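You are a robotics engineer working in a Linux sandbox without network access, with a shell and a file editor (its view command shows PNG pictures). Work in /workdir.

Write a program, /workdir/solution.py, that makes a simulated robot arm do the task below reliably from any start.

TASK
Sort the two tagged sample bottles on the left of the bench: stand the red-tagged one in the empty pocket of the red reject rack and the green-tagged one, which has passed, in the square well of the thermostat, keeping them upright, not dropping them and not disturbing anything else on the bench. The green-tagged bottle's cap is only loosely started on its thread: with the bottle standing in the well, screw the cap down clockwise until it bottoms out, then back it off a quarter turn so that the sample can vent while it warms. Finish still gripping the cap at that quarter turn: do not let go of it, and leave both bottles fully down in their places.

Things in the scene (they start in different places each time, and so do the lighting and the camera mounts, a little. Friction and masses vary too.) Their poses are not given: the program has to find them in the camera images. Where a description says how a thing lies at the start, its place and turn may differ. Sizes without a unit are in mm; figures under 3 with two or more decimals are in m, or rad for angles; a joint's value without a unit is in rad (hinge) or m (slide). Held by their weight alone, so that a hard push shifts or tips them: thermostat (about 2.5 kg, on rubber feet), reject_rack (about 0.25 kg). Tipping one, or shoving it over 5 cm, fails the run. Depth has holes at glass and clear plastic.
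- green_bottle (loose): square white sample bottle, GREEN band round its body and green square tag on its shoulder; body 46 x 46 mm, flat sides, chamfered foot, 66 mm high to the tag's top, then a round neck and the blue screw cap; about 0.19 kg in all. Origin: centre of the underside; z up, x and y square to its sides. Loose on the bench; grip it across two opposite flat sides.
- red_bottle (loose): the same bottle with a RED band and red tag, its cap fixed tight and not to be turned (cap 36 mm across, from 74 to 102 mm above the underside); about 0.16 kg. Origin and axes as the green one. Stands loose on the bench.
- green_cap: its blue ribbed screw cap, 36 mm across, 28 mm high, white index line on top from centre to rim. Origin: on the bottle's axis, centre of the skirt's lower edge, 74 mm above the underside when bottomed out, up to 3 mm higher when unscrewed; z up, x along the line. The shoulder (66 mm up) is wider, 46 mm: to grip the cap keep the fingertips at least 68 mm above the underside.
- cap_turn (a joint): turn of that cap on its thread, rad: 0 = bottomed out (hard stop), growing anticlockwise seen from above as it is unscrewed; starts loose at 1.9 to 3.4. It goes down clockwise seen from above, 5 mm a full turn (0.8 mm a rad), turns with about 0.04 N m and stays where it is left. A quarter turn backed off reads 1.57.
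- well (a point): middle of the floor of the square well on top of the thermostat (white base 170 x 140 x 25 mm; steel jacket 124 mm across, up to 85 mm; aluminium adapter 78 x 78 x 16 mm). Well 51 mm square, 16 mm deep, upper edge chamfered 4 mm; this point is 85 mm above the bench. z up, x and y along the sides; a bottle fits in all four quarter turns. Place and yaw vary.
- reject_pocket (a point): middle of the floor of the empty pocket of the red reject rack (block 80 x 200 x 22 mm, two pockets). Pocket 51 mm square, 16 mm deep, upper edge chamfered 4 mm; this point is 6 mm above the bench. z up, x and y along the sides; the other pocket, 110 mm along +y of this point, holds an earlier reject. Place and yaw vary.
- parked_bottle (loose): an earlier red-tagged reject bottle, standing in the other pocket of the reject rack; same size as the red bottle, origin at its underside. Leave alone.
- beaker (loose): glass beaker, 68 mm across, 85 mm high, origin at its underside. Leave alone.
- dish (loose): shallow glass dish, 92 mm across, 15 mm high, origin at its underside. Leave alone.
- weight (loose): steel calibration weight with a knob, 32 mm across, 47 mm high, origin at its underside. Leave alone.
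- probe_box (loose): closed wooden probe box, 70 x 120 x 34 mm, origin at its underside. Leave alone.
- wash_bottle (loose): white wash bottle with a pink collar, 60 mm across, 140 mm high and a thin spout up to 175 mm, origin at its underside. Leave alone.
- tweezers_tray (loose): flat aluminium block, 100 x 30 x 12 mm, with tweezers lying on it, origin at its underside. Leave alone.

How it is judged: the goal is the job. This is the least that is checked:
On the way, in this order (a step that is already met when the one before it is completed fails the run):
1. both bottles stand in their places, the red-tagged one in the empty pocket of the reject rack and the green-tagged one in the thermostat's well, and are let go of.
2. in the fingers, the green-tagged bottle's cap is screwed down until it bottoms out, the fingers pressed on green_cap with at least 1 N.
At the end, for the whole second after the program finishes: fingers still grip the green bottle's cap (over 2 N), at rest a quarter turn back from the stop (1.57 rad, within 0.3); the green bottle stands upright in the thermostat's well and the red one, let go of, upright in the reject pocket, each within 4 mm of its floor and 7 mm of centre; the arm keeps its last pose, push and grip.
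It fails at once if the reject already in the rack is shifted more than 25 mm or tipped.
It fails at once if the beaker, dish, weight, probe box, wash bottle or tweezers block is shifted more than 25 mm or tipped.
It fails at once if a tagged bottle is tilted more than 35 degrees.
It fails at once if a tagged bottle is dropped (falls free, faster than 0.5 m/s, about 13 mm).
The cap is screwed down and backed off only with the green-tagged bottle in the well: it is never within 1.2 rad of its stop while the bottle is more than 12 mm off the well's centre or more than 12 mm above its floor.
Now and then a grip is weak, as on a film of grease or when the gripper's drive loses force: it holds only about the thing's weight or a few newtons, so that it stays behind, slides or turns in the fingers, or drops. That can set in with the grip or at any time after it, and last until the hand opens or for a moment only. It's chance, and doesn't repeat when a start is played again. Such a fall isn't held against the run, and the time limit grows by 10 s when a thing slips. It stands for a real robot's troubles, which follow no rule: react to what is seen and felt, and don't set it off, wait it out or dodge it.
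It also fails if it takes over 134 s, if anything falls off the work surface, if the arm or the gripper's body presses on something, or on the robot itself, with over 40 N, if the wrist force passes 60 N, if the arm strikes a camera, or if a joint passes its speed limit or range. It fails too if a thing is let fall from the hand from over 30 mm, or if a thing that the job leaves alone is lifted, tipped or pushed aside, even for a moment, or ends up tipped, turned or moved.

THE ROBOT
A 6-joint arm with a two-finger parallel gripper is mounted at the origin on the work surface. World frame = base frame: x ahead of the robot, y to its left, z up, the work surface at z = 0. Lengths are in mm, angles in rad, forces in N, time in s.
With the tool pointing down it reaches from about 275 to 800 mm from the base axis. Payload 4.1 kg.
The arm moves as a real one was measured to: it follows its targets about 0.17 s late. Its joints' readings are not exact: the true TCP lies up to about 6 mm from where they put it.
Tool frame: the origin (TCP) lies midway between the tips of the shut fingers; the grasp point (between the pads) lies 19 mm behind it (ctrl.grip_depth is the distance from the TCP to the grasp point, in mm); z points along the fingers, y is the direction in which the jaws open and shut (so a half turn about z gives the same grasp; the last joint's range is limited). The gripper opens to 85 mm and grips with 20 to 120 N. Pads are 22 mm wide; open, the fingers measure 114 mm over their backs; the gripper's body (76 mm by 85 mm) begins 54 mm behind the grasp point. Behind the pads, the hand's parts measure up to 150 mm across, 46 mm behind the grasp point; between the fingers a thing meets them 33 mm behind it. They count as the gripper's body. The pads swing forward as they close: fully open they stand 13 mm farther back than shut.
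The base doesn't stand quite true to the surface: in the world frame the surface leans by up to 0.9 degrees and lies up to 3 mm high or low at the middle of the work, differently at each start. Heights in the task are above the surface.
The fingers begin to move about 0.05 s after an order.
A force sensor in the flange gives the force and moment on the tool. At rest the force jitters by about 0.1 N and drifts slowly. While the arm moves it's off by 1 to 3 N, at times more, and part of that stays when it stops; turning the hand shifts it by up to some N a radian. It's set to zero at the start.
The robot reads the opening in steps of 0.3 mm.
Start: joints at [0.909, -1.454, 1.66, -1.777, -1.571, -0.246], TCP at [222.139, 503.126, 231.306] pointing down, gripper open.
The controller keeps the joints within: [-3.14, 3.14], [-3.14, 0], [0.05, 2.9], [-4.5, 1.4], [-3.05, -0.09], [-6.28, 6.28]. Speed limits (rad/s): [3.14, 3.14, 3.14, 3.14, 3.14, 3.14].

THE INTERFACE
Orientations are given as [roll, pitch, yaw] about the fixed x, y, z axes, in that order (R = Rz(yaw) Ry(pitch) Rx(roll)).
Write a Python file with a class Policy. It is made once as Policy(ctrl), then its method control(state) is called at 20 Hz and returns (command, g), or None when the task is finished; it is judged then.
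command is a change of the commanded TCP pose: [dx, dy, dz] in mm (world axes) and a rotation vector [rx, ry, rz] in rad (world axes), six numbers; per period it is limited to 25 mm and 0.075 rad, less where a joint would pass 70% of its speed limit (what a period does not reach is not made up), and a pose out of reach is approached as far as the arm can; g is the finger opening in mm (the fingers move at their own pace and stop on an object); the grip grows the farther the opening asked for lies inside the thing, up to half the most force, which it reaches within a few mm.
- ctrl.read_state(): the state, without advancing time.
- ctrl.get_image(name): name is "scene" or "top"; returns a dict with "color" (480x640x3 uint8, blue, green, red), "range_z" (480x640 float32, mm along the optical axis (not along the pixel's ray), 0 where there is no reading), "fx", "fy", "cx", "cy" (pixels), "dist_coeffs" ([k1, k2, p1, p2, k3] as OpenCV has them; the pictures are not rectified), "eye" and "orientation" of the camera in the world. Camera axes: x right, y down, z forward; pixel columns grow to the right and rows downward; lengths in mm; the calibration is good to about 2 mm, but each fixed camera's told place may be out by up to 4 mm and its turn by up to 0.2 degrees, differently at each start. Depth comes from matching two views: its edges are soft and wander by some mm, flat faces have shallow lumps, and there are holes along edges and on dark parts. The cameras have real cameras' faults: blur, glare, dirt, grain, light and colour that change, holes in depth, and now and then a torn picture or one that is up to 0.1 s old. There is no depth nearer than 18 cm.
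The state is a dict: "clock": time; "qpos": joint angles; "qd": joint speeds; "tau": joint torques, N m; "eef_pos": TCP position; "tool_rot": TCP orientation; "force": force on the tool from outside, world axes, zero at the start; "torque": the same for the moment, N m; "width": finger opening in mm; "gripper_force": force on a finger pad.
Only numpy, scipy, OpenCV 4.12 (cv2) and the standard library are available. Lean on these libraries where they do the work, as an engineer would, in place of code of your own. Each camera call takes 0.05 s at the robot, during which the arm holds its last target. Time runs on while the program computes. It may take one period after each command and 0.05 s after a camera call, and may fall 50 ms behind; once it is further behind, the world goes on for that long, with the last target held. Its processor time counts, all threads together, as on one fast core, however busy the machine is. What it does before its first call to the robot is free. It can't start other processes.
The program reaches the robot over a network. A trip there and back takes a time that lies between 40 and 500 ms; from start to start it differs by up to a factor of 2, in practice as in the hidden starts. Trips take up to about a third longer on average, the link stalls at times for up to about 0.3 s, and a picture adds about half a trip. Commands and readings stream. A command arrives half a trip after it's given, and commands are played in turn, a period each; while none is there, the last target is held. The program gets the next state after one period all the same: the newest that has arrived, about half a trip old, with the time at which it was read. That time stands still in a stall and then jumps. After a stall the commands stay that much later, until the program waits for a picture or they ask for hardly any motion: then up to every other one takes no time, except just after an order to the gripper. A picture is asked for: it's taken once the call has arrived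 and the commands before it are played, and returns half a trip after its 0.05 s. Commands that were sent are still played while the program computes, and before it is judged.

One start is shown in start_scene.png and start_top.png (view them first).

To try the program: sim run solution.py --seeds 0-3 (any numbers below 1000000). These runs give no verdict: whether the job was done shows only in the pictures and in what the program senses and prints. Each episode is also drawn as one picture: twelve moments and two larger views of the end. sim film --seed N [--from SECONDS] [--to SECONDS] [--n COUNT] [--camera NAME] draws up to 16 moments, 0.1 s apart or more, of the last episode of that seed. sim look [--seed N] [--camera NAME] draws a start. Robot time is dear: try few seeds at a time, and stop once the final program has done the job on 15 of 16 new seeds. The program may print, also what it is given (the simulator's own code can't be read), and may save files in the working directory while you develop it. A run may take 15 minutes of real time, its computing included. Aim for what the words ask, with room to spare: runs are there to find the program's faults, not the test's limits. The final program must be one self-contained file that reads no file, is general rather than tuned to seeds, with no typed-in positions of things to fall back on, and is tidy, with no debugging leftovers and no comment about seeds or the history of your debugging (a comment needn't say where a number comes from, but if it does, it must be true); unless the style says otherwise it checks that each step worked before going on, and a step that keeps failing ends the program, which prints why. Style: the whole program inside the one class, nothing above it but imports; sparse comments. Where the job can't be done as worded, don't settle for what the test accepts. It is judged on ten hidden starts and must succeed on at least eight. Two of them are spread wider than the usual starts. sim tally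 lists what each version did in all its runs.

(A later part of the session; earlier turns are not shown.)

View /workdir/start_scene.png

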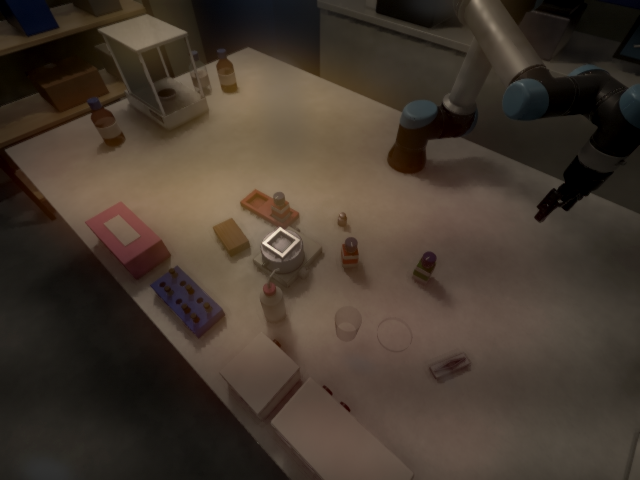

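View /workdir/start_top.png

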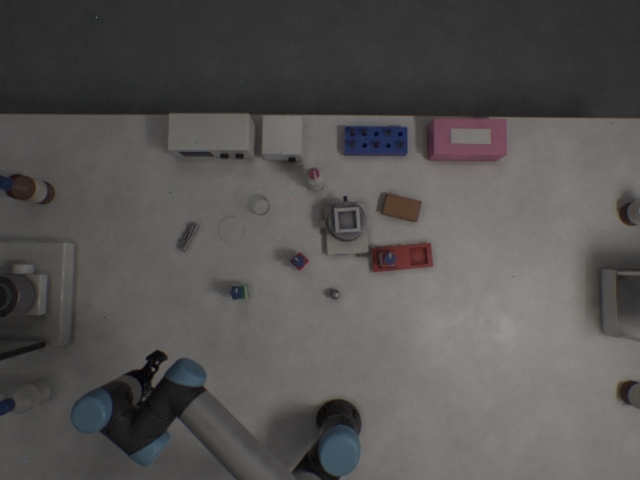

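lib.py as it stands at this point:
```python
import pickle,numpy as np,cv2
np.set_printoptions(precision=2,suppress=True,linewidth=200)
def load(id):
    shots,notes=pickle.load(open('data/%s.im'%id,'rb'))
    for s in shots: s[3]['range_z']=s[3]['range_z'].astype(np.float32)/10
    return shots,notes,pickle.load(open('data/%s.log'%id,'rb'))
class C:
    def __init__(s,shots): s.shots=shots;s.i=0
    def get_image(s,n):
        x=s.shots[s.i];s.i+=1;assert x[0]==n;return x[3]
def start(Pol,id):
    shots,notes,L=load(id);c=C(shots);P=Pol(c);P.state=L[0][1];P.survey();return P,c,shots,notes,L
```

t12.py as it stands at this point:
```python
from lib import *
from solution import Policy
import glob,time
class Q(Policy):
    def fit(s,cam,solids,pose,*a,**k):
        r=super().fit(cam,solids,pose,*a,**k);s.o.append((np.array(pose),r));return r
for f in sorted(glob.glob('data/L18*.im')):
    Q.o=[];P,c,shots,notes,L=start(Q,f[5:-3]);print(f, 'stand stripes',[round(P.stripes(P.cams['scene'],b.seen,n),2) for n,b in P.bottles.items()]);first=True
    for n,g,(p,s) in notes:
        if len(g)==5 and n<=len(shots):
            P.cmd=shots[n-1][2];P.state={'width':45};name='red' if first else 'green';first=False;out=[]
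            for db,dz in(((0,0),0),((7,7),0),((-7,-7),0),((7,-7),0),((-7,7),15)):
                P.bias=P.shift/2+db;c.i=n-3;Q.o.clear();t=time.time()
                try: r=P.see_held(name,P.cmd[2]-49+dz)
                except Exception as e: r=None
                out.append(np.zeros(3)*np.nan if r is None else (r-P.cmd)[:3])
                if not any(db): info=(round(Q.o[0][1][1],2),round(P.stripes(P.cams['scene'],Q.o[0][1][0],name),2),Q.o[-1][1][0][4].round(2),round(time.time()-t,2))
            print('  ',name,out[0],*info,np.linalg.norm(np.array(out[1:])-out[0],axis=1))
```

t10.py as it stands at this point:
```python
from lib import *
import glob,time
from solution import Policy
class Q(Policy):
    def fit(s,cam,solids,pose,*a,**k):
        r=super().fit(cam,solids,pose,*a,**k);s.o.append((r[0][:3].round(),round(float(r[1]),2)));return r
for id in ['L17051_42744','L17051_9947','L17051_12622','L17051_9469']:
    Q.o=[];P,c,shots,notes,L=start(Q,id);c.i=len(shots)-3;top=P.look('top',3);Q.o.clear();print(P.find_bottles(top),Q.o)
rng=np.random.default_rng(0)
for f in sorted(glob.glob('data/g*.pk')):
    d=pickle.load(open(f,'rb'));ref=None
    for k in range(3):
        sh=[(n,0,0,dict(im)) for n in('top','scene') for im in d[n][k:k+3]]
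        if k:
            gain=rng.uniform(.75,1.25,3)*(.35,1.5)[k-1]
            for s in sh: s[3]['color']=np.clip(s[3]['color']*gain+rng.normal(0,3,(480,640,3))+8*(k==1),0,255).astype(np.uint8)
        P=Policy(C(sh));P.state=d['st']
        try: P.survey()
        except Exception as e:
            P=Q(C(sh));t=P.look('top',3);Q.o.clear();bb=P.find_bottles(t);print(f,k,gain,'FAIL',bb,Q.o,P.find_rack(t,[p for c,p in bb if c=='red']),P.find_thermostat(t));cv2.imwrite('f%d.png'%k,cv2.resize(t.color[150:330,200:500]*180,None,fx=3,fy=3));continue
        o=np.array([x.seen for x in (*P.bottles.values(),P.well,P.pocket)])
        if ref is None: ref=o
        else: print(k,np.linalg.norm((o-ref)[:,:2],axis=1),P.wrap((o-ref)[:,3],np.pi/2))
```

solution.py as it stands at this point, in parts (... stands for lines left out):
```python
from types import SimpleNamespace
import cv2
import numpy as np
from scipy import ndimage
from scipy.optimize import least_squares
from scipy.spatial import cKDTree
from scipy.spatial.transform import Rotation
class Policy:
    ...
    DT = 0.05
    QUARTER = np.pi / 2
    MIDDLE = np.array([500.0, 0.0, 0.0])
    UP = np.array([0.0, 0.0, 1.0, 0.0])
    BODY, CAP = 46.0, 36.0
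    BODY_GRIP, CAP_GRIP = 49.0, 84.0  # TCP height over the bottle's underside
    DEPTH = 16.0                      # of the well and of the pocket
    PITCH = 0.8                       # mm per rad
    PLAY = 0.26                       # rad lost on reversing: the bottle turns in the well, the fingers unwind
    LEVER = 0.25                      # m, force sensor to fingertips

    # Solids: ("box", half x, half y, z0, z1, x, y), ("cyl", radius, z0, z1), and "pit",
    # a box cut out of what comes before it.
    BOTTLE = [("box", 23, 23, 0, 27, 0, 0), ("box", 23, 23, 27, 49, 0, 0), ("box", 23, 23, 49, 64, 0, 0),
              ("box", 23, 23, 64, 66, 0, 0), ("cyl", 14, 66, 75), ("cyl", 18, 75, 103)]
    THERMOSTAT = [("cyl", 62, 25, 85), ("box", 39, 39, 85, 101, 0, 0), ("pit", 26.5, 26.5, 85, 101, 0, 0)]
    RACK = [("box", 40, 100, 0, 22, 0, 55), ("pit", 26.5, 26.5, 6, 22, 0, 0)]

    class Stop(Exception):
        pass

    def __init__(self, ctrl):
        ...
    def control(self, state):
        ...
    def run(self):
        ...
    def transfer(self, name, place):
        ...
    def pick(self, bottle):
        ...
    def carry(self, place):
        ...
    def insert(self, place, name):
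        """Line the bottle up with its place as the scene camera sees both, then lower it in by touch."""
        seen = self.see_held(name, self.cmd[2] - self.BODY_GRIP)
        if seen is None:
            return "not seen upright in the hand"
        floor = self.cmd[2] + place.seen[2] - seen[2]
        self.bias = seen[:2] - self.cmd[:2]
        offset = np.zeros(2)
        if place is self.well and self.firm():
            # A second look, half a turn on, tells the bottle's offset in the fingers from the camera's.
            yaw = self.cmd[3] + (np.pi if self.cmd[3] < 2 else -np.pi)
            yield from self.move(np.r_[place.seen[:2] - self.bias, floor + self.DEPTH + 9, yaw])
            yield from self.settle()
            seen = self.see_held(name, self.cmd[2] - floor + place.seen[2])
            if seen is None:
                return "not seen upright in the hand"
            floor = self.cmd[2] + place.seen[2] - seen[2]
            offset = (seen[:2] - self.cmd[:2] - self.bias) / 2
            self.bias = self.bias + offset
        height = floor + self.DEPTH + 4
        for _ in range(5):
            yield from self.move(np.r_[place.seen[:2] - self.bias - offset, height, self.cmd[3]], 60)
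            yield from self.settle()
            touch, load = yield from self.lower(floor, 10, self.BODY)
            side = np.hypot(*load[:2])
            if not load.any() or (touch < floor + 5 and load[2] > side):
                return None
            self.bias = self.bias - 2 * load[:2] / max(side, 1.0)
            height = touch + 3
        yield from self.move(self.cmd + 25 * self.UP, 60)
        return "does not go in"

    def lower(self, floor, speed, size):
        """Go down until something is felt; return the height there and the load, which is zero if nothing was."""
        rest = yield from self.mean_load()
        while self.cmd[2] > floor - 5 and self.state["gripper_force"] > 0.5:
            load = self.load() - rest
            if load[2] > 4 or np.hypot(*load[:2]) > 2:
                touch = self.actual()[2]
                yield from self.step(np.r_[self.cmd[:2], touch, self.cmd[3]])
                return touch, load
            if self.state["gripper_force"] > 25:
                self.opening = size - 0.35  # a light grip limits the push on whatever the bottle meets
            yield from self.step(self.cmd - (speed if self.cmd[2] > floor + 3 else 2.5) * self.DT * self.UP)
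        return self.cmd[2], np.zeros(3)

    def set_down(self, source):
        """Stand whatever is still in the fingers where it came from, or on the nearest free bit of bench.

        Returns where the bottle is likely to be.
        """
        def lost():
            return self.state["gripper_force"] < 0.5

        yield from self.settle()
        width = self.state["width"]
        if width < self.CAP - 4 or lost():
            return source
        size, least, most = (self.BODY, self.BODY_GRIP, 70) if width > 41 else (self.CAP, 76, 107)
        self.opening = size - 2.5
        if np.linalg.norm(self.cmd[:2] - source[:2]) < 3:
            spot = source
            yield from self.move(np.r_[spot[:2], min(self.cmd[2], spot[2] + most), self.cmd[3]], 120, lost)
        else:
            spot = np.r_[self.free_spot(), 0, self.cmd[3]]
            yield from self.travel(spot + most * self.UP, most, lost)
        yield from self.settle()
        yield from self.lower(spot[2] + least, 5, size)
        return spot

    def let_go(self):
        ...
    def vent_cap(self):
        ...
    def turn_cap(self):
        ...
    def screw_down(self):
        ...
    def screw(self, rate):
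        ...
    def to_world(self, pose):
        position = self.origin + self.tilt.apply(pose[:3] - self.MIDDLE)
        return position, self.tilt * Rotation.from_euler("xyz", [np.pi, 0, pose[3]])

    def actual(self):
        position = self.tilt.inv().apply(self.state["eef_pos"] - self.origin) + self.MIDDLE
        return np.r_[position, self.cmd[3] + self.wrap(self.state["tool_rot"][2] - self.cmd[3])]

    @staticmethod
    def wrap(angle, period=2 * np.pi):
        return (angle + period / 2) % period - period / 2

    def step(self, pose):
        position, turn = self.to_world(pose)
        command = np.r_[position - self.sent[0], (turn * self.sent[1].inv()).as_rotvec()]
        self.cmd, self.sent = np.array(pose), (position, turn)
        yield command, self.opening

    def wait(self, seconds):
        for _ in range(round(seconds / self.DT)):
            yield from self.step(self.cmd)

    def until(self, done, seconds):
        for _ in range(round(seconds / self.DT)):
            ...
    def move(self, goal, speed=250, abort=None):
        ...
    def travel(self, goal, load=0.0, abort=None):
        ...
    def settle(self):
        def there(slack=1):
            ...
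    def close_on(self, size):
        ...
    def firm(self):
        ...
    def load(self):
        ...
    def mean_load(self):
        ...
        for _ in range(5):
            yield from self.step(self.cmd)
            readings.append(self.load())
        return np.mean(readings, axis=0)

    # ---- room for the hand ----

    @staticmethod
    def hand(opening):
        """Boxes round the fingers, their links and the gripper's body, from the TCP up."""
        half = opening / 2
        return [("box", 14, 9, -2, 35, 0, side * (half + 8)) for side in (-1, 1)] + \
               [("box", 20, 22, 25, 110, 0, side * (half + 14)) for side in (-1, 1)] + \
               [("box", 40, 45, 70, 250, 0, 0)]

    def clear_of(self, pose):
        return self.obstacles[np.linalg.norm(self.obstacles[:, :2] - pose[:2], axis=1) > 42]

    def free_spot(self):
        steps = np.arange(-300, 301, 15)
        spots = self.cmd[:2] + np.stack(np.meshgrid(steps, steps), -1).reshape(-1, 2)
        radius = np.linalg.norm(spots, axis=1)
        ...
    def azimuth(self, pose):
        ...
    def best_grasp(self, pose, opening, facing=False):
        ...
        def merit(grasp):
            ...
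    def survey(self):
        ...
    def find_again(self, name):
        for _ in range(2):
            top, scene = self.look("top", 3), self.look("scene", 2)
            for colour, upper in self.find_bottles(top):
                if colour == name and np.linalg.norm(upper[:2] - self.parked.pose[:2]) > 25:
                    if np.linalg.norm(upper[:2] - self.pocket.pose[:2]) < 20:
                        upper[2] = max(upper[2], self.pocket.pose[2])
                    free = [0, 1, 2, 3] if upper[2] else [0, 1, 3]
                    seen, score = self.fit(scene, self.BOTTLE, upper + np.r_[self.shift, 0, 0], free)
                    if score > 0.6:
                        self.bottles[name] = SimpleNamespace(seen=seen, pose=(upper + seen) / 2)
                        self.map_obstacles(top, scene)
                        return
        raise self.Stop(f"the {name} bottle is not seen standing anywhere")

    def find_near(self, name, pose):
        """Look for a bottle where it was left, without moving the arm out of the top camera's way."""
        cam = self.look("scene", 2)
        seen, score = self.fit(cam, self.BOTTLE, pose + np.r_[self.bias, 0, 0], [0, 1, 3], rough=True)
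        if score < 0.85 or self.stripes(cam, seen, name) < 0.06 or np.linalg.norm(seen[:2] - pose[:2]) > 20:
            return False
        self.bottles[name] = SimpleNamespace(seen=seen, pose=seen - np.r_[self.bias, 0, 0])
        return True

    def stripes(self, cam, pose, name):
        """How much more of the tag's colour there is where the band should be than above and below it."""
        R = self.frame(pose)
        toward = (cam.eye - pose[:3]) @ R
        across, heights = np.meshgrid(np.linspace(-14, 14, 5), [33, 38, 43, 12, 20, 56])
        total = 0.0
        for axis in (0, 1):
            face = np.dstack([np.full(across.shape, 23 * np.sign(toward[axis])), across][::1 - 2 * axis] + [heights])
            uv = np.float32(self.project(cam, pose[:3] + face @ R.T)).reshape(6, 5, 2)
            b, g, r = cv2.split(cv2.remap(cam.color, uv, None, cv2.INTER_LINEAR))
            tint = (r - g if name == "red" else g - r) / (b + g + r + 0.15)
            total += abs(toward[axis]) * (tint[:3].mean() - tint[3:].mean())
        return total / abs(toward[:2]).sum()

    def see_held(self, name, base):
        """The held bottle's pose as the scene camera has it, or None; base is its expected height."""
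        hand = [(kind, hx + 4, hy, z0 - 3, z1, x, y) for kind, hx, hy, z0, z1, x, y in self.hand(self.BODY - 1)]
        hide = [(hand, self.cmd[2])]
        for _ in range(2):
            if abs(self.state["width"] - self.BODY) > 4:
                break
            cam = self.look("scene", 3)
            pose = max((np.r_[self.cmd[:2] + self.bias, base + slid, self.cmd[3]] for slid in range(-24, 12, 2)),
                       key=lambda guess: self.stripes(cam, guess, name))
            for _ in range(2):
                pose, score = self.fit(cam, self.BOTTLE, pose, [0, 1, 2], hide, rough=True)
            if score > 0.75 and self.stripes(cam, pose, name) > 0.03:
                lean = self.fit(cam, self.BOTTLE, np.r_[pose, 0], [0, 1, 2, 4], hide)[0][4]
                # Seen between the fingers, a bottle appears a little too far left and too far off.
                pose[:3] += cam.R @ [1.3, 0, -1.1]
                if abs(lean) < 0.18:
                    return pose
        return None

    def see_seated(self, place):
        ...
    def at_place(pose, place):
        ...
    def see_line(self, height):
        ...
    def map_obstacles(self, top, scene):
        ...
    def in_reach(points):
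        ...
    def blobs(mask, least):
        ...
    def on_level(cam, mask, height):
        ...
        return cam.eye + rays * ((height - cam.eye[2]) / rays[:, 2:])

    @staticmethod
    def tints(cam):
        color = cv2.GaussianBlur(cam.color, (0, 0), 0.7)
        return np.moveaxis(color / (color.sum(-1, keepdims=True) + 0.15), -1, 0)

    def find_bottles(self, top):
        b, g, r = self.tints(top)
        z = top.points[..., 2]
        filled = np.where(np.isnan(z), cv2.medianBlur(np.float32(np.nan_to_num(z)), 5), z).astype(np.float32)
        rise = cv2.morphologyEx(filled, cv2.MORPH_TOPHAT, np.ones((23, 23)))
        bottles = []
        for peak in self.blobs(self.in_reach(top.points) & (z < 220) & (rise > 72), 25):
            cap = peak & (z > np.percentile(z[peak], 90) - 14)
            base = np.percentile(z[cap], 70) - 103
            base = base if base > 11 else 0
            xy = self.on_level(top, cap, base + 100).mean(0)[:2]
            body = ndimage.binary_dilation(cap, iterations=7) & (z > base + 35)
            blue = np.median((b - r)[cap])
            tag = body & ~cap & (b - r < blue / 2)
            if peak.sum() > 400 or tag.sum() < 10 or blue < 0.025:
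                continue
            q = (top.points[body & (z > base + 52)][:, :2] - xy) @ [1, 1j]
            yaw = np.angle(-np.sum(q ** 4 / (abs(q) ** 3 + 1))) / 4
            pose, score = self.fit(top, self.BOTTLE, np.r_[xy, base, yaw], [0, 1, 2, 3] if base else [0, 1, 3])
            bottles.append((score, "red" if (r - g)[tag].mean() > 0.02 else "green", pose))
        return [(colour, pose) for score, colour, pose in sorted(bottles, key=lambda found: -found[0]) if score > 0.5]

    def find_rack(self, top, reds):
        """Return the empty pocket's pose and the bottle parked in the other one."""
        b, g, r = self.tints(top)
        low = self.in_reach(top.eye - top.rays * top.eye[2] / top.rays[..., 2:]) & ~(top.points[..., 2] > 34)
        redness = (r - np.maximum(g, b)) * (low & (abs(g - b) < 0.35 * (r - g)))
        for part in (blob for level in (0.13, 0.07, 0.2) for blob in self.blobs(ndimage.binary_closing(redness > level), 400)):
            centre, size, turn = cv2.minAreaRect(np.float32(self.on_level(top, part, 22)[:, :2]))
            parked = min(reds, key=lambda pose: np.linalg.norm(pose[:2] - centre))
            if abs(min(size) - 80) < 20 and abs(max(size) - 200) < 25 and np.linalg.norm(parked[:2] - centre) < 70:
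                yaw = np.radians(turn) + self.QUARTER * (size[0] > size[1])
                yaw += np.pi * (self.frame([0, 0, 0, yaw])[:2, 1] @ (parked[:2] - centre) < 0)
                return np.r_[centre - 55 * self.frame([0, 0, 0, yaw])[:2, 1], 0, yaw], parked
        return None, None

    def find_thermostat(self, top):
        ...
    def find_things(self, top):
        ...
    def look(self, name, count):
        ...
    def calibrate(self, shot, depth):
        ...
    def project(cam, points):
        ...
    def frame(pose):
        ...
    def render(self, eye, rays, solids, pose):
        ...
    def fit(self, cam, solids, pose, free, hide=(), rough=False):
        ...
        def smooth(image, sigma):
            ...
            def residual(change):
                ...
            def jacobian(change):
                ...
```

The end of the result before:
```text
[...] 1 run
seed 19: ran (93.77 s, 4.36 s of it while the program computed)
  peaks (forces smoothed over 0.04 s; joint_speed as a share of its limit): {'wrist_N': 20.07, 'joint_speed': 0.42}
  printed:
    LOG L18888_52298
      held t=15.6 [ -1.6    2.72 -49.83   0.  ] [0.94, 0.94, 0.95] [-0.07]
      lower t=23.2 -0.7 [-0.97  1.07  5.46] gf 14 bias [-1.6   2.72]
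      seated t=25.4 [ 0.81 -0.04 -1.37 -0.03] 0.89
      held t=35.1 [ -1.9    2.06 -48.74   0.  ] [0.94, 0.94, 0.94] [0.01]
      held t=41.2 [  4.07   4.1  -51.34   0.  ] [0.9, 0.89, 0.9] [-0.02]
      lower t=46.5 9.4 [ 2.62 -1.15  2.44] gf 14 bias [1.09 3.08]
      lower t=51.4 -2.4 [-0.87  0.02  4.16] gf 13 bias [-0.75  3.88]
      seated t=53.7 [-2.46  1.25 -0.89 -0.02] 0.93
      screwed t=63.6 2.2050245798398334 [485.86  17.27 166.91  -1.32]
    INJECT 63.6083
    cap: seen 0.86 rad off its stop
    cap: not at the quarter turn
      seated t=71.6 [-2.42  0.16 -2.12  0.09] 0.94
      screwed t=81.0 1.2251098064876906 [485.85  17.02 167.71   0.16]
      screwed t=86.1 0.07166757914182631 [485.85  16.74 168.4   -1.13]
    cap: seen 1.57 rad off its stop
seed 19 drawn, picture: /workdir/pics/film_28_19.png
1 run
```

```bash
cd /workdir; export OMP_NUM_THREADS=1 OPENBLAS_NUM_THREADS=1; cat > t13.py <<'E'
from lib import *
from solution import Policy
P,c,shots,notes,L=start(Policy,'L18547_41266');row=[]
print([P.stripes(P.cams['scene'],b.seen,n) for n,b in P.bottles.items()])
seen=set()
for n,g,(p,s) in notes[::-1]:
    if 8<n<=len(shots) and n not in seen and shots[n-1][0]=='scene' and shots[n-3][0]=='scene':
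        seen.add(n);c.i=n-3;cam=P.look('scene',3);u,v=P.project(cam,g[:3]+[0,0,50])[0].astype(int);u-=22;v-=30
        im=cv2.resize((np.clip(cam.color[v:v+60,u:u+44]*.9,0,1)**.7*255).astype(np.uint8),None,fx=6,fy=6,interpolation=cv2.INTER_CUBIC)
        for z in(0,66):
            pts=np.array([[-23,-23,z],[23,-23,z],[23,23,z],[-23,23,z]])@P.frame(p).T+p[:3]
            cv2.polylines(im,[np.int32((P.project(cam,pts)-[u,v]+.5)*6)],True,(0,255,255),1)
        print(n,p,s,P.stripes(cam,p,'green'));row.append(im)
cv2.imwrite('a.png',np.vstack([np.hstack(row[:7]),cv2.resize(np.hstack([shots[3][3]['color'],shots[-1][3]['color']]),(264*len(row[:7]),700))]))
E
python3 t13.py
```

View /workdir/a.png

```text
[np.float64(0.14432191159430507), np.float64(0.07126021917110996)]
37 [686.41 -28.89   0.    -0.23] 0.9582309890906083 0.03013867396090744
35 [536.56 -57.66 127.06  -0.15] 0.9421851976933634 0.020676035243783853
32 [536.14 -58.14 126.79  -0.15] 0.9437377769843545 0.020173289923521437
24 [684.32 -27.44   0.     1.33] 0.9619365272226055 0.03564011135742213
22 [535.14 -58.46 126.52   1.42] 0.9593851576963636 0.020749646807686196
19 [535.24 -58.55 126.52   1.42] 0.9593288706508808 0.021170603410938082
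16 [ 407.6  -439.13    5.21    0.05] 0.8940565198240419 -0.027951517606719437
14 [ 404.85 -439.75   47.23    1.71    0.05] 0.9418739743198952 -0.03155593444444427
11 [ 405.79 -436.37   48.27    1.71] 0.9372841947245324 -0.029301179377901544
```

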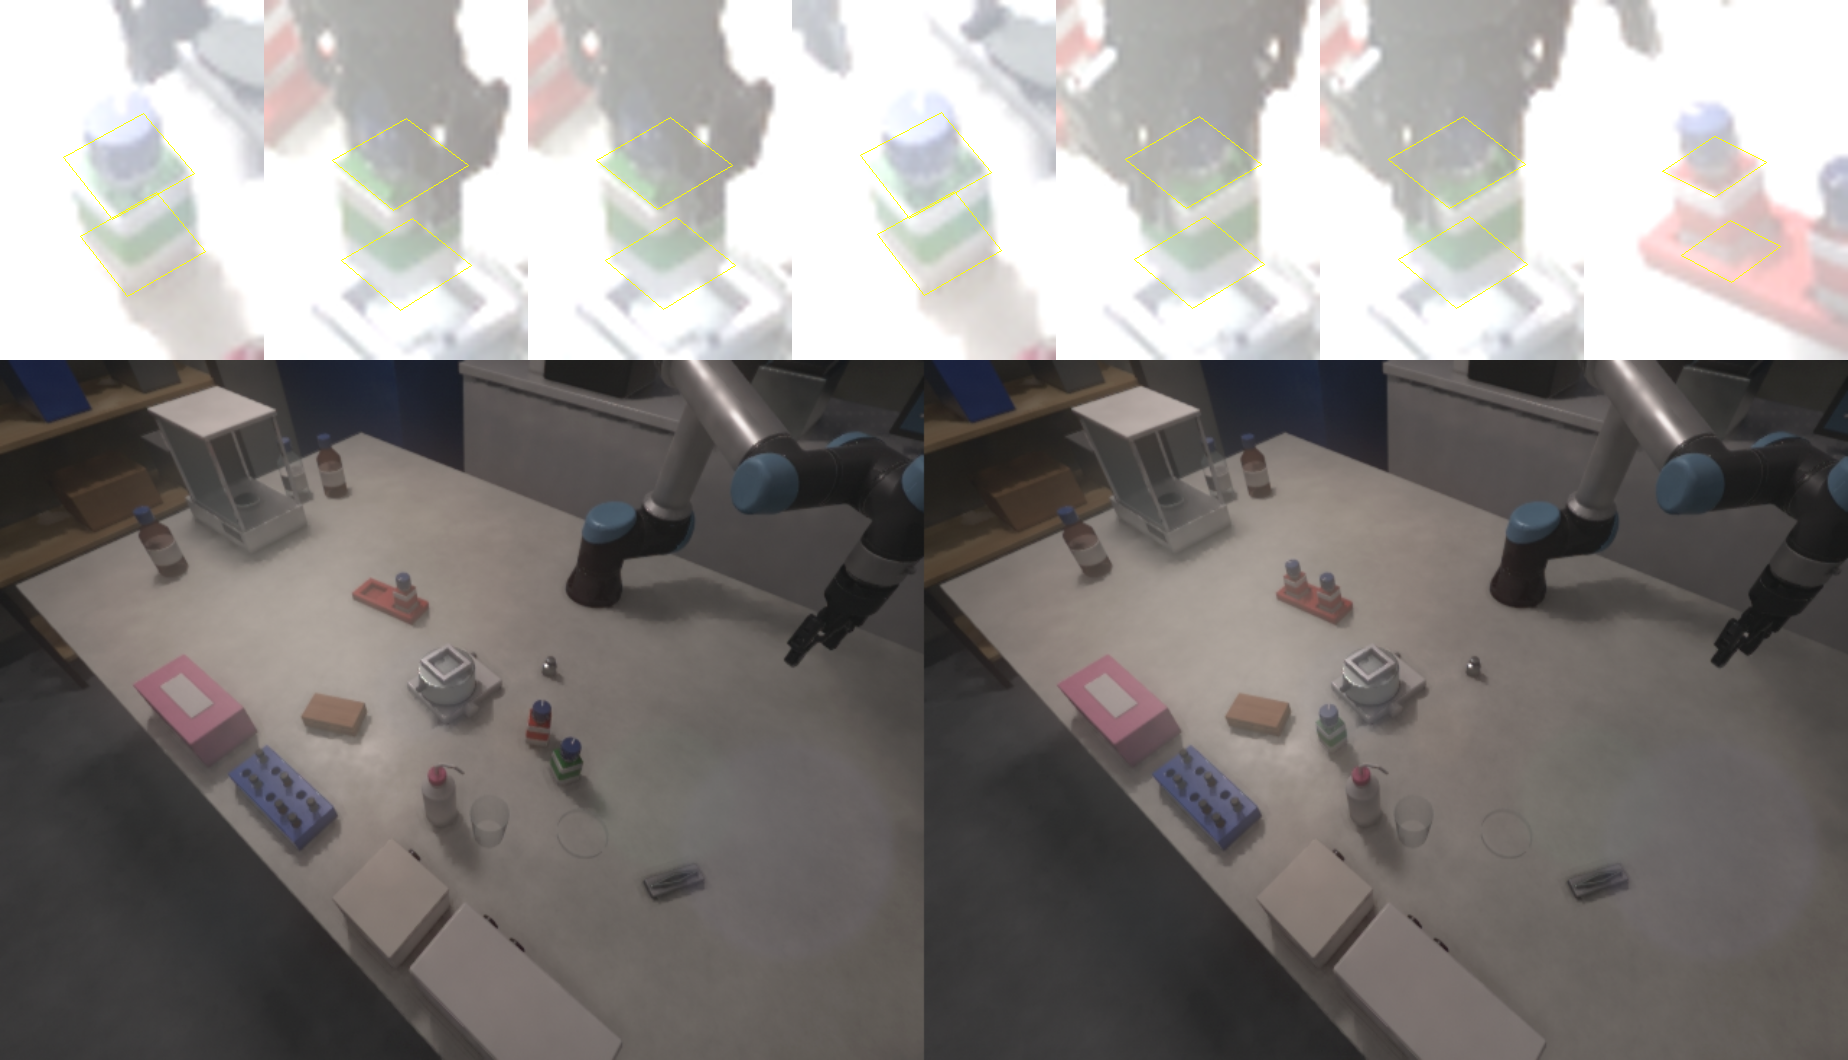

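```bash
cd /workdir; cat > edit5.py <<'E'
s=open('solution.py').read()
def rep(a,b):
    global s
    assert a in s,a
    s=s.replace(a,b)
rep('''"""How much more of the tag's colour there is where the band should be than above and below it."""''','''"""The tag colour's excess where the band should be over the white parts, and the same over its scatter."""''')
rep("        total = 0.0\n","        total = np.zeros(2)\n")
rep('''            total += abs(toward[axis]) * (tint[:3].mean() - tint[3:].mean())
        return total / abs(toward[:2]).sum()''','''            total += abs(toward[axis]) * np.array([tint[:3].mean() - tint[3:].mean(), tint.std() + 1e-4])
        return total[0] / abs(toward[:2]).sum(), total[0] / total[1]''')
rep("self.stripes(cam, seen, name) < 0.06","self.stripes(cam, seen, name)[1] < 1.2")
rep('''            pose = max((np.r_[self.cmd[:2] + self.bias, base + slid, self.cmd[3]] for slid in range(-24, 12, 2)),
                       key=lambda guess: self.stripes(cam, guess, name))
''','''            guesses = [np.r_[expected + aside * cam.R[:2, 0], base + slid, self.cmd[3]]
                       for aside in (-7, 0, 7) for slid in range(-24, 12, 3)]
            pose = max(guesses, key=lambda guess: self.stripes(cam, guess, name)[0])
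''')
rep("        hide = [(hand, self.cmd[2])]\n","        hide, expected = [(hand, self.cmd[2])], self.cmd[:2] + self.bias\n")
rep("if score > 0.75 and self.stripes(cam, pose, name) > 0.03:","if score > 0.75 and self.stripes(cam, pose, name)[1] > 0.9 and np.linalg.norm(pose[:2] - expected) < 22:")
rep('''            blue = np.median((b - r)[cap])
            tag = body & ~cap & (b - r < blue / 2)
            if peak.sum() > 400 or tag.sum() < 10 or blue < 0.025:
                continue
''','''            around = ndimage.binary_dilation(body, iterations=30) & (z < 8)
            if peak.sum() > 400 or not around.any():
                continue
            blue, red = (tint - np.median(tint[around]) for tint in (b - r, r - g))
            strength = np.median(blue[cap])
            tag = body & ~cap & (blue < strength / 2)
            if strength < 0.012 or tag.sum() < 10:
                continue
''')
rep('"red" if (r - g)[tag].mean() > 0.02 else','"red" if red[tag].mean() > 0.12 * strength else')
rep('''        for part in (blob for level in (0.13, 0.07, 0.2) for blob in self.blobs(ndimage.binary_closing(redness > level), 400)):
''','''        masks = (ndimage.binary_closing(redness > level) for level in (0.13, 0.07, 0.035, 0.018, 0.2))
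        for part in (blob for mask in masks for blob in self.blobs(mask, 400)):
''')
open('solution.py','w').write(s)
s=open('t12.py').read()
s=s.replace("n),2) for","n)[1],2) for").replace("name),2)","name)[1],2)").replace("        if len(g)==5 and n<=len(shots):","        if n<=len(shots) and n not in dn and (len(g)==5 or ('18547' in f and n in(19,32))):\n            dn.add(n)").replace("first=True","first=True;dn=set()").replace("Q.o[-1][1][0][4].round(2)","Q.o[-1][1][0][4:]").replace("Q.o[0][1]","Q.o[1][1]")
open('t12.py','w').write(s)
s=open('t10.py').read()
s=s[:s.index("for id in")]+s[s.index("rng="):]
s=s.replace("gain=rng.uniform(.75,1.25,3)*(.35,1.5)[k-1]","gain=rng.uniform(.85,1.15,3)*(.35,.6)[k-1];X,Y=np.meshgrid(np.arange(640),np.arange(480));veil=(130*np.exp(-((X-rng.uniform(250,420))**2+(Y-250)**2)/2/110**2))[...,None]*rng.uniform(.93,1.07,3)").replace("+8*(k==1)","+(8,veil)[k-1]")
open('t10.py','w').write(s)
E
python3 edit5.py; export OMP_NUM_THREADS=1 OPENBLAS_NUM_THREADS=1; python3 t12.py > o1 & python3 t10.py > o2; wait; cat o1 o2
```

```text
data/L18054_10045.im stand stripes [np.float64(1.96), np.float64(1.91)]
   red [ -1.37   3.94 -49.68] 0.94 1.85 [0.06] 0.97 [0.3  0.3  0.25 1.03]
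   green [  0.71   5.36 -49.32] 0.95 1.94 [0.04] 0.55 [0.15 0.22 0.07 0.11]
   green [ -3.49  -1.56 -50.09] 0.96 1.92 [0.01] 0.5 [0.24 0.24 0.12 0.04]
data/L18054_19966.im stand stripes [np.float64(1.97), np.float64(1.95)]
   red [  0.     3.81 -49.42] 0.95 1.78 [-0.] 0.73 [0.11 0.25 0.09 0.36]
   green [ -0.79   2.25 -49.62] 0.96 1.75 [0.02] 0.57 [0.37 0.09 0.22 0.47]
   green [ -0.88   5.46 -48.81] 0.94 1.78 [-0.01] 0.63 [0.09  nan 0.16 0.07]
data/L18055_28488.im stand stripes [np.float64(1.94), np.float64(1.95)]
   red [ -4.01   2.01 -50.4 ] 0.96 1.88 [0.03] 0.56 [0.52 0.29 0.79 0.58]
   green [ -3.24   3.02 -49.49] 0.93 1.76 [0.02] 0.58 [0.08 0.28 0.17 0.12]
   green [ -3.74   0.18 -49.19] 0.94 1.74 [-0.03] 0.45 [0.51 0.26 0.5  0.23]
data/L18138_46729.im stand stripes [np.float64(1.95), np.float64(1.93)]
   red [  1.31   6.01 -49.68] 0.93 1.82 [0.06] 0.6 [0.3  0.41 0.43 0.39]
   green [  1.13   1.96 -52.66] 0.92 1.85 [0.02] 0.66 [0.48 0.54 0.36 0.34]
   green [  1.79   2.43 -76.78] 0.84 1.47 [0.01] 1.27 [ 0.32   nan 28.14   nan]
data/L18148_16323.im stand stripes [np.float64(1.93), np.float64(1.96)]
   red [ -0.47   3.89 -51.5 ] 0.93 1.79 [0.1] 0.44 [0.12 0.36 0.71 0.34]
   green [ -1.63   2.65 -51.11] 0.95 1.86 [0.02] 0.61 [0.15 0.12 0.49 0.06]
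   green [  2.21   2.43 -52.78] 0.88 1.94 [-0.02] 0.54 [0.24 0.67 1.48 1.12]
   green [  2.59   3.32 -51.34] 0.88 1.94 [-0.04] 0.63 [0.84 1.38 0.73 1.18]
   green [ -0.96   0.42 -50.73] 0.95 1.92 [0.01] 0.56 [0.14 0.04 0.06 0.06]
   green [  2.47   3.71 -52.41] 0.88 1.91 [-0.03] 0.64 [0.22 0.13 0.76 0.04]
data/L18547_41266.im stand stripes [np.float64(1.95), np.float64(1.95)]
   red [ -0.43   7.77 -48.26] 0.94 1.61 [0.05] 0.47 [0.34 0.02 0.11 0.61]
   green [  0.36   6.5  -47.74] 0.96 1.52 [0.02] 0.61 [0.29 0.27 0.4  0.31]
   green [  1.32   7.01 -47.11] 0.94 1.4 [0.01] 0.56 [0.52 0.33 0.68 0.21]
data/L18721_37822.im stand stripes [np.float64(1.95), np.float64(1.95)]
   red [  4.31  -0.86 -52.35] 0.96 1.86 [-0.05] 0.38 [0.29 0.64 0.11 0.39]
   green [  3.78   2.46 -50.94] 0.97 1.86 [-0.01] 0.54 [0.41 0.42 0.09 0.31]
   green [  3.33   1.53 -51.99] 0.95 1.88 [0.03] 0.56 [0.04 0.15 0.32 0.07]
data/L18820_33854.im stand stripes [np.float64(1.95), np.float64(1.93)]
   red [ -1.05   3.61 -51.39] 0.94 1.83 [0.05] 0.76 [0.72 0.21 0.13 0.36]
   green [ -0.13   1.81 -50.36] 0.96 1.67 [0.02] 0.5 [0.1  0.07 0.86 0.06]
   green [  0.73   0.62 -75.95] 0.94 1.9 [0.03] 0.56 [0.45  nan 0.42  nan]
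data/L18888_52298.im stand stripes [np.float64(1.97), np.float64(1.95)]
   red [ -0.97   3.37 -48.76] 0.94 1.82 [-0.07] 0.52 [0.62 0.94 0.41 0.3 ]
   green [ -1.91   2.01 -48.75] 0.94 1.74 [0.01] 0.55 [ 0.17  0.19 19.53  0.06]
   green [  4.15   4.24 -50.76] 0.89 1.75 [-0.06] 0.68 [1.02 1.1  0.91 0.62]
1 [0.33 0.21 0.1  0.64] [ 0.    0.03 -0.    0.  ]
Traceback (most recent call last):
  File "/workdir/t10.py", line 16, in <module>
    try: P.survey()
         ~~~~~~~~^^
  File "/workdir/solution.py", line 390, in survey
    top, scene = self.look("top", 3), self.look("scene", 3)
                 ~~~~~~~~~^^^^^^^^^^
  File "/workdir/solution.py", line 614, in look
    shots = [self.ctrl.get_image(name) for _ in range(count)]
             ~~~~~~~~~~~~~~~~~~~^^^^^^
  File "/workdir/lib.py", line 10, in get_image
    x=s.shots[s.i];s.i+=1;assert x[0]==n;return x[3]
      ~~~~~~~^^^^^
IndexError: list index out of range

During handling of the above exception, another exception occurred:

Traceback (most recent call last):
  File "/workdir/t10.py", line 18, in <module>
    P=Q(C(sh));t=P.look('top',3);Q.o.clear();bb=P.find_bottles(t);print(f,k,gain,'FAIL',bb,Q.o,P.find_rack(t,[p for c,p in bb if c=='red']),P.find_thermostat(t));cv2.imwrite('f%d.png'%k,cv2.resize(t.color[150:330,200:500]*180,None,fx=3,fy=3));continue
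                                 ^^^
AttributeError: type object 'Q' has no attribute 'o'
```

```bash
cd /workdir; export OMP_NUM_THREADS=1 OPENBLAS_NUM_THREADS=1; sed -i 's/^rng=/Q.o=[];rng=/' t10.py; cat > t14.py <<'E'
from lib import *
from solution import Policy
class Q(Policy):
    def fit(s,cam,solids,pose,*a,**k):
        r=super().fit(cam,solids,pose,*a,**k);s.o.append((np.array(pose),r));return r
rows=[]
for id,k,db in(('L18138_46729',2,(0,0)),('L18888_52298',1,(7,-7)),('L18054_19966',2,(-7,-7))):
    Q.o=[];P,c,shots,notes,L=start(Q,id);n=[n for n,g,_ in notes if len(g)==5][k]
    P.cmd=shots[n-1][2];P.state={'width':45};P.bias=P.shift/2+db;c.i=n-3;Q.o.clear()
    try:P.see_held('green',P.cmd[2]-49)
    except: pass
    print(id,n,c.i)
    c.i=n-3;cam=P.look('scene',3);row=[]
    for p in [Q.o[0][0],Q.o[0][1][0],Q.o[1][1][0]]:
        u,v=P.project(cam,P.cmd[:3])[0].astype(int);u-=22;v-=25
        im=cv2.resize((np.clip(cam.color[v:v+60,u:u+44]*.9,0,1)**.7*255).astype(np.uint8),None,fx=7,fy=7,interpolation=cv2.INTER_CUBIC)
        for z in(0,66):
            pts=np.array([[-23,-23,z],[23,-23,z],[23,23,z],[-23,23,z]])@P.frame(p).T+p[:3]
            cv2.polylines(im,[np.int32((P.project(cam,pts)-[u,v]+.5)*7)],True,(255,0,255),1)
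        print(p-P.cmd,P.stripes(cam,p,'green'));row.append(im)
    rows.append(np.hstack(row))
cv2.imwrite('a.png',np.vstack(rows))
E
python3 t14.py; python3 t10.py
```

View /workdir/a.png

```text
L18138_46729 18 21
[ -2.13   6.35 -58.     0.  ] (np.float64(0.12244534493754257), np.float64(1.913287416788771))
[ -1.37   9.7  -74.12   0.  ] (np.float64(-0.027265390238474477), np.float64(-0.5223903877836357))
[ -1.17  10.07 -73.54   0.  ] (np.float64(-0.02681228120561797), np.float64(-0.5136490387197761))
L18888_52298 14 17
[  0.91  -2.19 -52.     0.  ] (np.float64(0.10730315879465674), np.float64(1.8202840731421677))
[  0.17   1.05 -69.84   0.  ] (np.float64(-0.041518673499414085), np.float64(-0.9380393527201498))
[  0.06   0.43 -74.86   0.  ] (np.float64(-0.03537209689967972), np.float64(-1.0639002287559258))
L18054_19966 18 21
[ -6.22  -5.75 -67.     0.  ] (np.float64(0.11573741642805839), np.float64(1.7811003249992594))
[ -0.38   4.44 -69.85   0.  ] (np.float64(-0.028293470008510284), np.float64(-0.548143850810663))
[ -0.25   4.45 -71.14   0.  ] (np.float64(-0.03247253152024125), np.float64(-0.6396143714413081))
1 [0.33 0.21 0.1  0.64] [ 0.    0.03 -0.    0.  ]
data/g0_64654.pk 2 [0.53 0.64 0.55] FAIL [('red', array([ 574.71, -304.93,    0.  ,   -0.15])), ('red', array([500.1 , 293.89,   0.  ,  -0.29])), ('green', array([539.52, 122.86,   0.  ,  -0.15]))] [(array([ 575., -305.,    0.]), 0.91), (array([540., 123.,   0.]), 0.85), (array([500., 294.,   0.]), 0.87)] (None, None) [624.82  -9.76   0.     0.1 ]
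1 [0.31 0.21 0.62 0.42] [ 0.    0.01 -0.01 -0.  ]
data/g1_66345.pk 2 [0.52 0.65 0.61] FAIL [('red', array([ 488.44, -287.72,    0.  ,   -0.19])), ('green', array([456.03, 397.69,   0.  ,   0.02])), ('red', array([606.72, 221.72,   0.  ,  -0.31]))] [(array([607., 222.,   0.]), 0.9), (array([ 488., -288.,    0.]), 0.91), (array([456., 398.,   0.]), 0.91)] (None, None) [471.49  16.52   0.     1.15]
1 [0.23 0.14 0.27 0.2 ] [-0.01  0.01 -0.01 -0.  ]
2 [0.41 0.46 0.29 0.13] [ 0.01  0.   -0.    0.  ]
1 [0.72 0.54 0.33 0.25] [ 0.01  0.01 -0.01  0.  ]
2 [0.99 0.56 0.44 0.54] [ 0.03  0.05 -0.01 -0.  ]
1 [0.38 0.32 0.13 0.52] [ 0.    0.01 -0.   -0.  ]
2 [0.49 0.3  0.41 0.93] [-0.    0.03 -0.01  0.  ]
1 [0.09 0.32 0.75 0.71] [-0.    0.01  0.01 -0.  ]
2 [0.41 0.58 1.04 0.82] [ 0.01 -0.    0.    0.  ]
1 [0.15 0.22 0.4  0.1 ] [-0.01  0.06  0.    0.  ]
2 [0.22 0.16 0.48 0.75] [ 0.    0.04  0.01 -0.  ]
1 [0.49 0.17 0.07 0.1 ] [ 0.02 -0.03  0.01  0.  ]
2 [0.72 0.47 0.12 0.24] [ 0.04 -0.01  0.01 -0.  ]
1 [0.49 0.58 0.14 0.15] [-0.01 -0.   -0.    0.  ]
2 [0.68 0.92 0.47 0.51] [0. 0. 0. 0.]
1 [0.3  0.32 0.05 0.08] [-0.    0.01  0.    0.  ]
data/g9_42130.pk 2 [0.54 0.65 0.69] FAIL [('red', array([ 527.05, -182.34,    0.  ,    0.16])), ('green', array([404.12, 444.04,   0.  ,   0.61])), ('red', array([497.9 , 283.15,   0.  ,  -0.14]))] [(array([ 527., -182.,    0.]), 0.93), (array([498., 283.,   0.]), 0.87), (array([404., 444.,   0.]), 0.89)] (None, None) [592.63  -8.11   0.     0.26]
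[ WARN:0@9.810] global loadsave.cpp:1063 imwrite_ Unsupported depth image for selected encoder is fallbacked to CV_8U.
```

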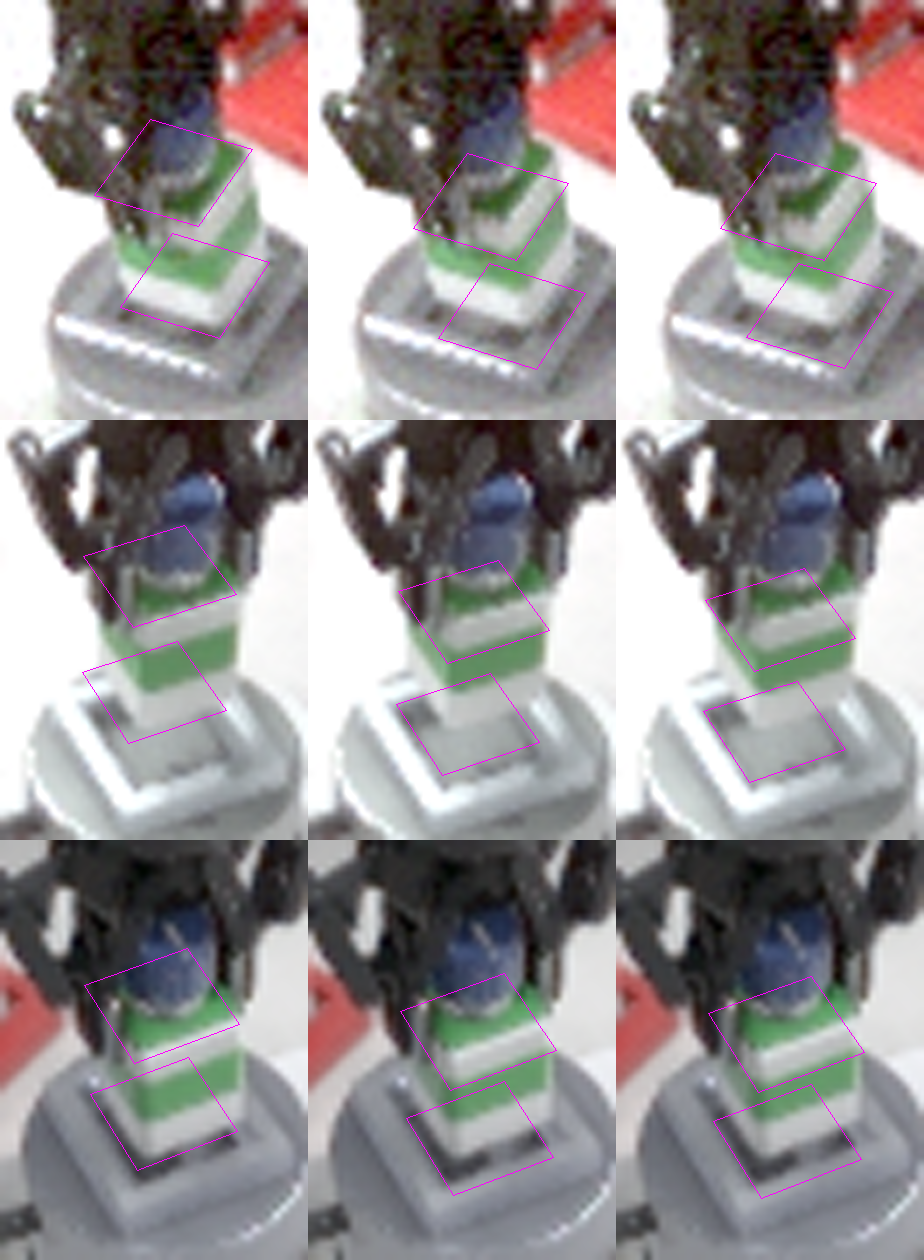

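```bash
cd /workdir; cat > edit6.py <<'E'
s=open('solution.py').read()
def rep(a,b):
    global s
    assert a in s,a
    s=s.replace(a,b)
a=s.index("    BOTTLE = [");b=s.index("    THERMOSTAT =")
s=s[:a]+'''    BOTTLE = [("box", 23, 23, 0, 64, 0, 0), ("box", 23.1, 23.1, 27, 49, 0, 0), ("box", 23, 23, 64, 66, 0, 0),
              ("cyl", 14, 66, 75), ("cyl", 18, 75, 103)]
'''+s[b:]
rep('''            for _ in range(2):
                pose, score = self.fit(cam, self.BOTTLE, pose, [0, 1, 2], hide, rough=True)''','''            for _ in range(2):
                pose, score = self.fit(cam, self.BOTTLE, pose, [0, 1, 2], hide)''')
a=s.index("    @staticmethod\n    def tints");b=s.index("    def find_bottles")
s=s[:a]+'''    @staticmethod
    def tints(cam):
        """Blue, green and red shares of each pixel, less those of the bench round about."""
        color = cv2.GaussianBlur(cam.color, (0, 0), 0.7)
        shares = color / (color.sum(-1, keepdims=True) + 0.15)
        bench = np.float32(abs(cam.points[::4, ::4, 2:]) < 4)
        local = cv2.GaussianBlur(shares[::4, ::4] * bench, (0, 0), 5) / (cv2.GaussianBlur(bench, (0, 0), 5) + 1e-6)[..., None]
        return cv2.split(shares - cv2.resize(local, shares.shape[1::-1]))

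'''+s[b:]
a=s.index("            around = ");b=s.index("            q = (top.points[body")
s=s[:a]+'''            blue = np.median((b - r)[cap])
            tag = body & ~cap & (b - r < blue / 2)
            if peak.sum() > 400 or tag.sum() < 10 or blue < 0.012:
                continue
'''+s[b:]
rep("red[tag].mean() > 0.12 * strength","(r - g)[tag].mean() > 0.12 * blue")
rep("abs(g - b) < 0.35 * (r - g)","g - b < 0.5 * (r - g)")
rep('''        """Go down until something is felt; return the height there and the load, which is zero if nothing was."""
        rest = yield from self.mean_load()
        while self.cmd[2] > floor - 5 and''','''        """Go down until something is felt; return the height there and the load, which is zero if nothing was.

        floor is the TCP height at which touch is expected, and lowest the one at which to give up.
        """
        rest = yield from self.mean_load()
        while self.cmd[2] > lowest and''')
rep("def lower(self, floor, speed, size):","def lower(self, floor, lowest, speed, size):")
rep("self.lower(floor, 10, self.BODY)","self.lower(floor, place.seen[2] + self.BODY_GRIP - 7, 10, self.BODY)")
rep("self.lower(spot[2] + least, 5, size)","self.lower(spot[2] + least, spot[2] + least - 6, 5, size)")
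open('solution.py','w').write(s)
s=open('t12.py').read()
s=s.replace("                out.append(","                if c.i>n: r=None\n                out.append(")
open('t12.py','w').write(s)
E
python3 edit6.py; export OMP_NUM_THREADS=1 OPENBLAS_NUM_THREADS=1; python3 t12.py > o1 & python3 t10.py > o2; wait; cat o1 o2
```

```text
data/L18054_10045.im stand stripes [np.float64(1.96), np.float64(1.92)]
   red [ -1.64   3.8  -50.99] 0.92 1.88 [0.13] 1.21 [0.44 0.34 0.16 0.37]
   green [  1.02   5.15 -49.54] 0.95 1.95 [0.04] 0.47 [0.29 0.24 0.16 0.33]
   green [ -3.31  -1.72 -50.26] 0.96 1.92 [-0.01] 0.39 [0.17 0.16 0.11 0.1 ]
data/L18054_19966.im stand stripes [np.float64(1.97), np.float64(1.96)]
   red [ -0.03   3.72 -50.14] 0.94 1.8 [0.03] 0.55 [0.04 0.21 0.06 0.51]
   green [ -0.85   2.12 -50.13] 0.96 1.76 [0.02] 0.43 [0.26 0.06 0.05 0.22]
   green [ -1.06   5.14 -49.72] 0.93 1.81 [-0.01] 0.57 [0.27 0.18 0.44 0.42]
data/L18055_28488.im stand stripes [np.float64(1.95), np.float64(1.95)]
   red [ -3.93   1.43 -51.5 ] 0.96 1.9 [0.03] 0.69 [0.44 0.46 0.92 0.34]
   green [ -3.7    2.88 -50.26] 0.93 1.78 [0.03] 0.35 [0.09 0.19 0.15 0.4 ]
   green [ -3.35  -0.08 -49.96] 0.93 1.75 [-0.04] 0.44 [0.64 0.1  1.27 0.2 ]
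data/L18138_46729.im stand stripes [np.float64(1.95), np.float64(1.94)]
   red [  0.4    5.62 -51.11] 0.91 1.83 [0.08] 0.75 [0.24 0.73 0.48 0.97]
   green [  0.61   1.46 -53.56] 0.92 1.85 [0.01] 0.5 [1.01 0.7  0.5  0.51]
   green [ -2.16  11.68 -50.29] 0.88 1.74 [-0.04] 0.43 [0.46 0.5  0.86 0.87]
data/L18148_16323.im stand stripes [np.float64(1.92), np.float64(1.96)]
   red [ -0.83   4.   -52.25] 0.91 1.81 [0.14] 0.4 [0.2  0.27 0.13 0.15]
   green [  0.31   1.25 -52.18] 0.93 1.93 [0.02] 0.38 [0.27 1.06 0.34 1.61]
   green [  1.96   2.95 -52.55] 0.86 1.94 [-0.03] 0.37 [0.12 0.3  0.86 0.16]
   green [  2.06   2.77 -52.93] 0.87 1.94 [-0.04] 0.4 [0.62 0.23 0.43 0.33]
   green [ -0.2   -0.19 -51.2 ] 0.94 1.93 [0.02] 0.37 [0.13 0.83 0.09 1.24]
   green [  2.64   3.68 -52.13] 0.88 1.91 [-0.03] 0.42 [0.2  0.09 0.58 0.29]
data/L18547_41266.im stand stripes [np.float64(1.95), np.float64(1.95)]
   red [ -0.74   7.44 -48.54] 0.93 1.6 [0.07] 0.37 [0.17 0.22 0.3  0.28]
   green [ -0.46   6.84 -48.26] 0.95 1.49 [0.02] 0.35 [0.13 0.88 1.1  0.96]
   green [  1.21   7.   -47.99] 0.94 1.49 [0.01] 0.46 [0.33 0.6  0.8  0.25]
data/L18721_37822.im stand stripes [np.float64(1.95), np.float64(1.95)]
   red [  3.97  -1.27 -53.11] 0.95 1.87 [-0.07] 0.45 [0.12 0.31 0.33 0.33]
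   green [  3.52   2.6  -51.46] 0.96 1.86 [-0.02] 0.34 [0.12 0.32 0.27 0.25]
   green [  3.33   1.39 -52.6 ] 0.94 1.89 [0.05] 0.49 [0.07 0.08 0.07 0.24]
data/L18820_33854.im stand stripes [np.float64(1.96), np.float64(1.93)]
   red [ -1.16   3.34 -52.17] 0.93 1.84 [0.08] 0.31 [0.25 0.24 0.09 0.02]
   green [ -0.88   2.   -50.67] 0.96 1.67 [0.01] 0.32 [0.1  0.13 0.13 0.11]
   green [  0.88   0.81 -76.89] 0.92 1.91 [0.] 0.33 [0.07  nan 0.03  nan]
data/L18888_52298.im stand stripes [np.float64(1.97), np.float64(1.96)]
   red [ -1.49   3.02 -49.92] 0.92 1.86 [-0.11] 0.44 [0.68 1.17 0.63 1.11]
   green [ -1.88   2.04 -48.8 ] 0.94 1.74 [0.] 0.31 [0.1  0.18 0.2  0.29]
   green [  4.16   4.15 -50.45] 0.9 1.75 [-0.04] 0.4 [0.32 0.24 0.45 0.35]
1 [0.35 0.19 0.11 0.5 ] [ 0.02  0.03 -0.    0.  ]
2 [0.49 0.4  0.48 0.6 ] [ 0.01  0.01 -0.   -0.  ]
1 [0.36 0.23 0.59 0.42] [ 0.01  0.   -0.01 -0.  ]
2 [0.88 0.2  1.13 0.42] [ 0.01 -0.   -0.01  0.  ]
1 [0.29 0.25 0.31 0.19] [-0.01  0.   -0.01 -0.  ]
2 [0.32 0.41 0.31 0.12] [ 0.01 -0.   -0.    0.  ]
1 [0.39 0.68 0.23 0.4 ] [-0.01  0.02 -0.01  0.  ]
2 [0.89 0.54 0.38 0.56] [ 0.04  0.04 -0.01 -0.  ]
1 [0.42 0.24 0.09 0.39] [ 0.    0.03 -0.   -0.  ]
2 [0.55 0.36 0.44 1.06] [ 0.    0.06 -0.01  0.  ]
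1 [0.31 0.29 0.68 0.72] [ 0.    0.01  0.01 -0.  ]
2 [0.45 0.49 1.08 0.84] [ 0.04 -0.    0.    0.  ]
1 [0.19 0.53 0.4  0.05] [-0.    0.06  0.    0.  ]
2 [0.33 0.43 0.52 0.76] [-0.    0.02  0.01 -0.  ]
1 [0.26 0.28 0.14 0.2 ] [ 0.03 -0.02  0.01  0.  ]
2 [0.55 0.6  0.05 0.34] [ 0.03 -0.    0.01 -0.  ]
1 [0.68 0.3  0.12 0.13] [-0.02 -0.01 -0.    0.  ]
2 [0.95 0.71 0.39 0.47] [-0.01 -0.    0.    0.  ]
1 [0.05 0.21 0.24 0.37] [-0.    0.01  0.    0.  ]
2 [0.51 0.35 0.7  0.45] [-0.01  0.04 -0.01  0.  ]
```

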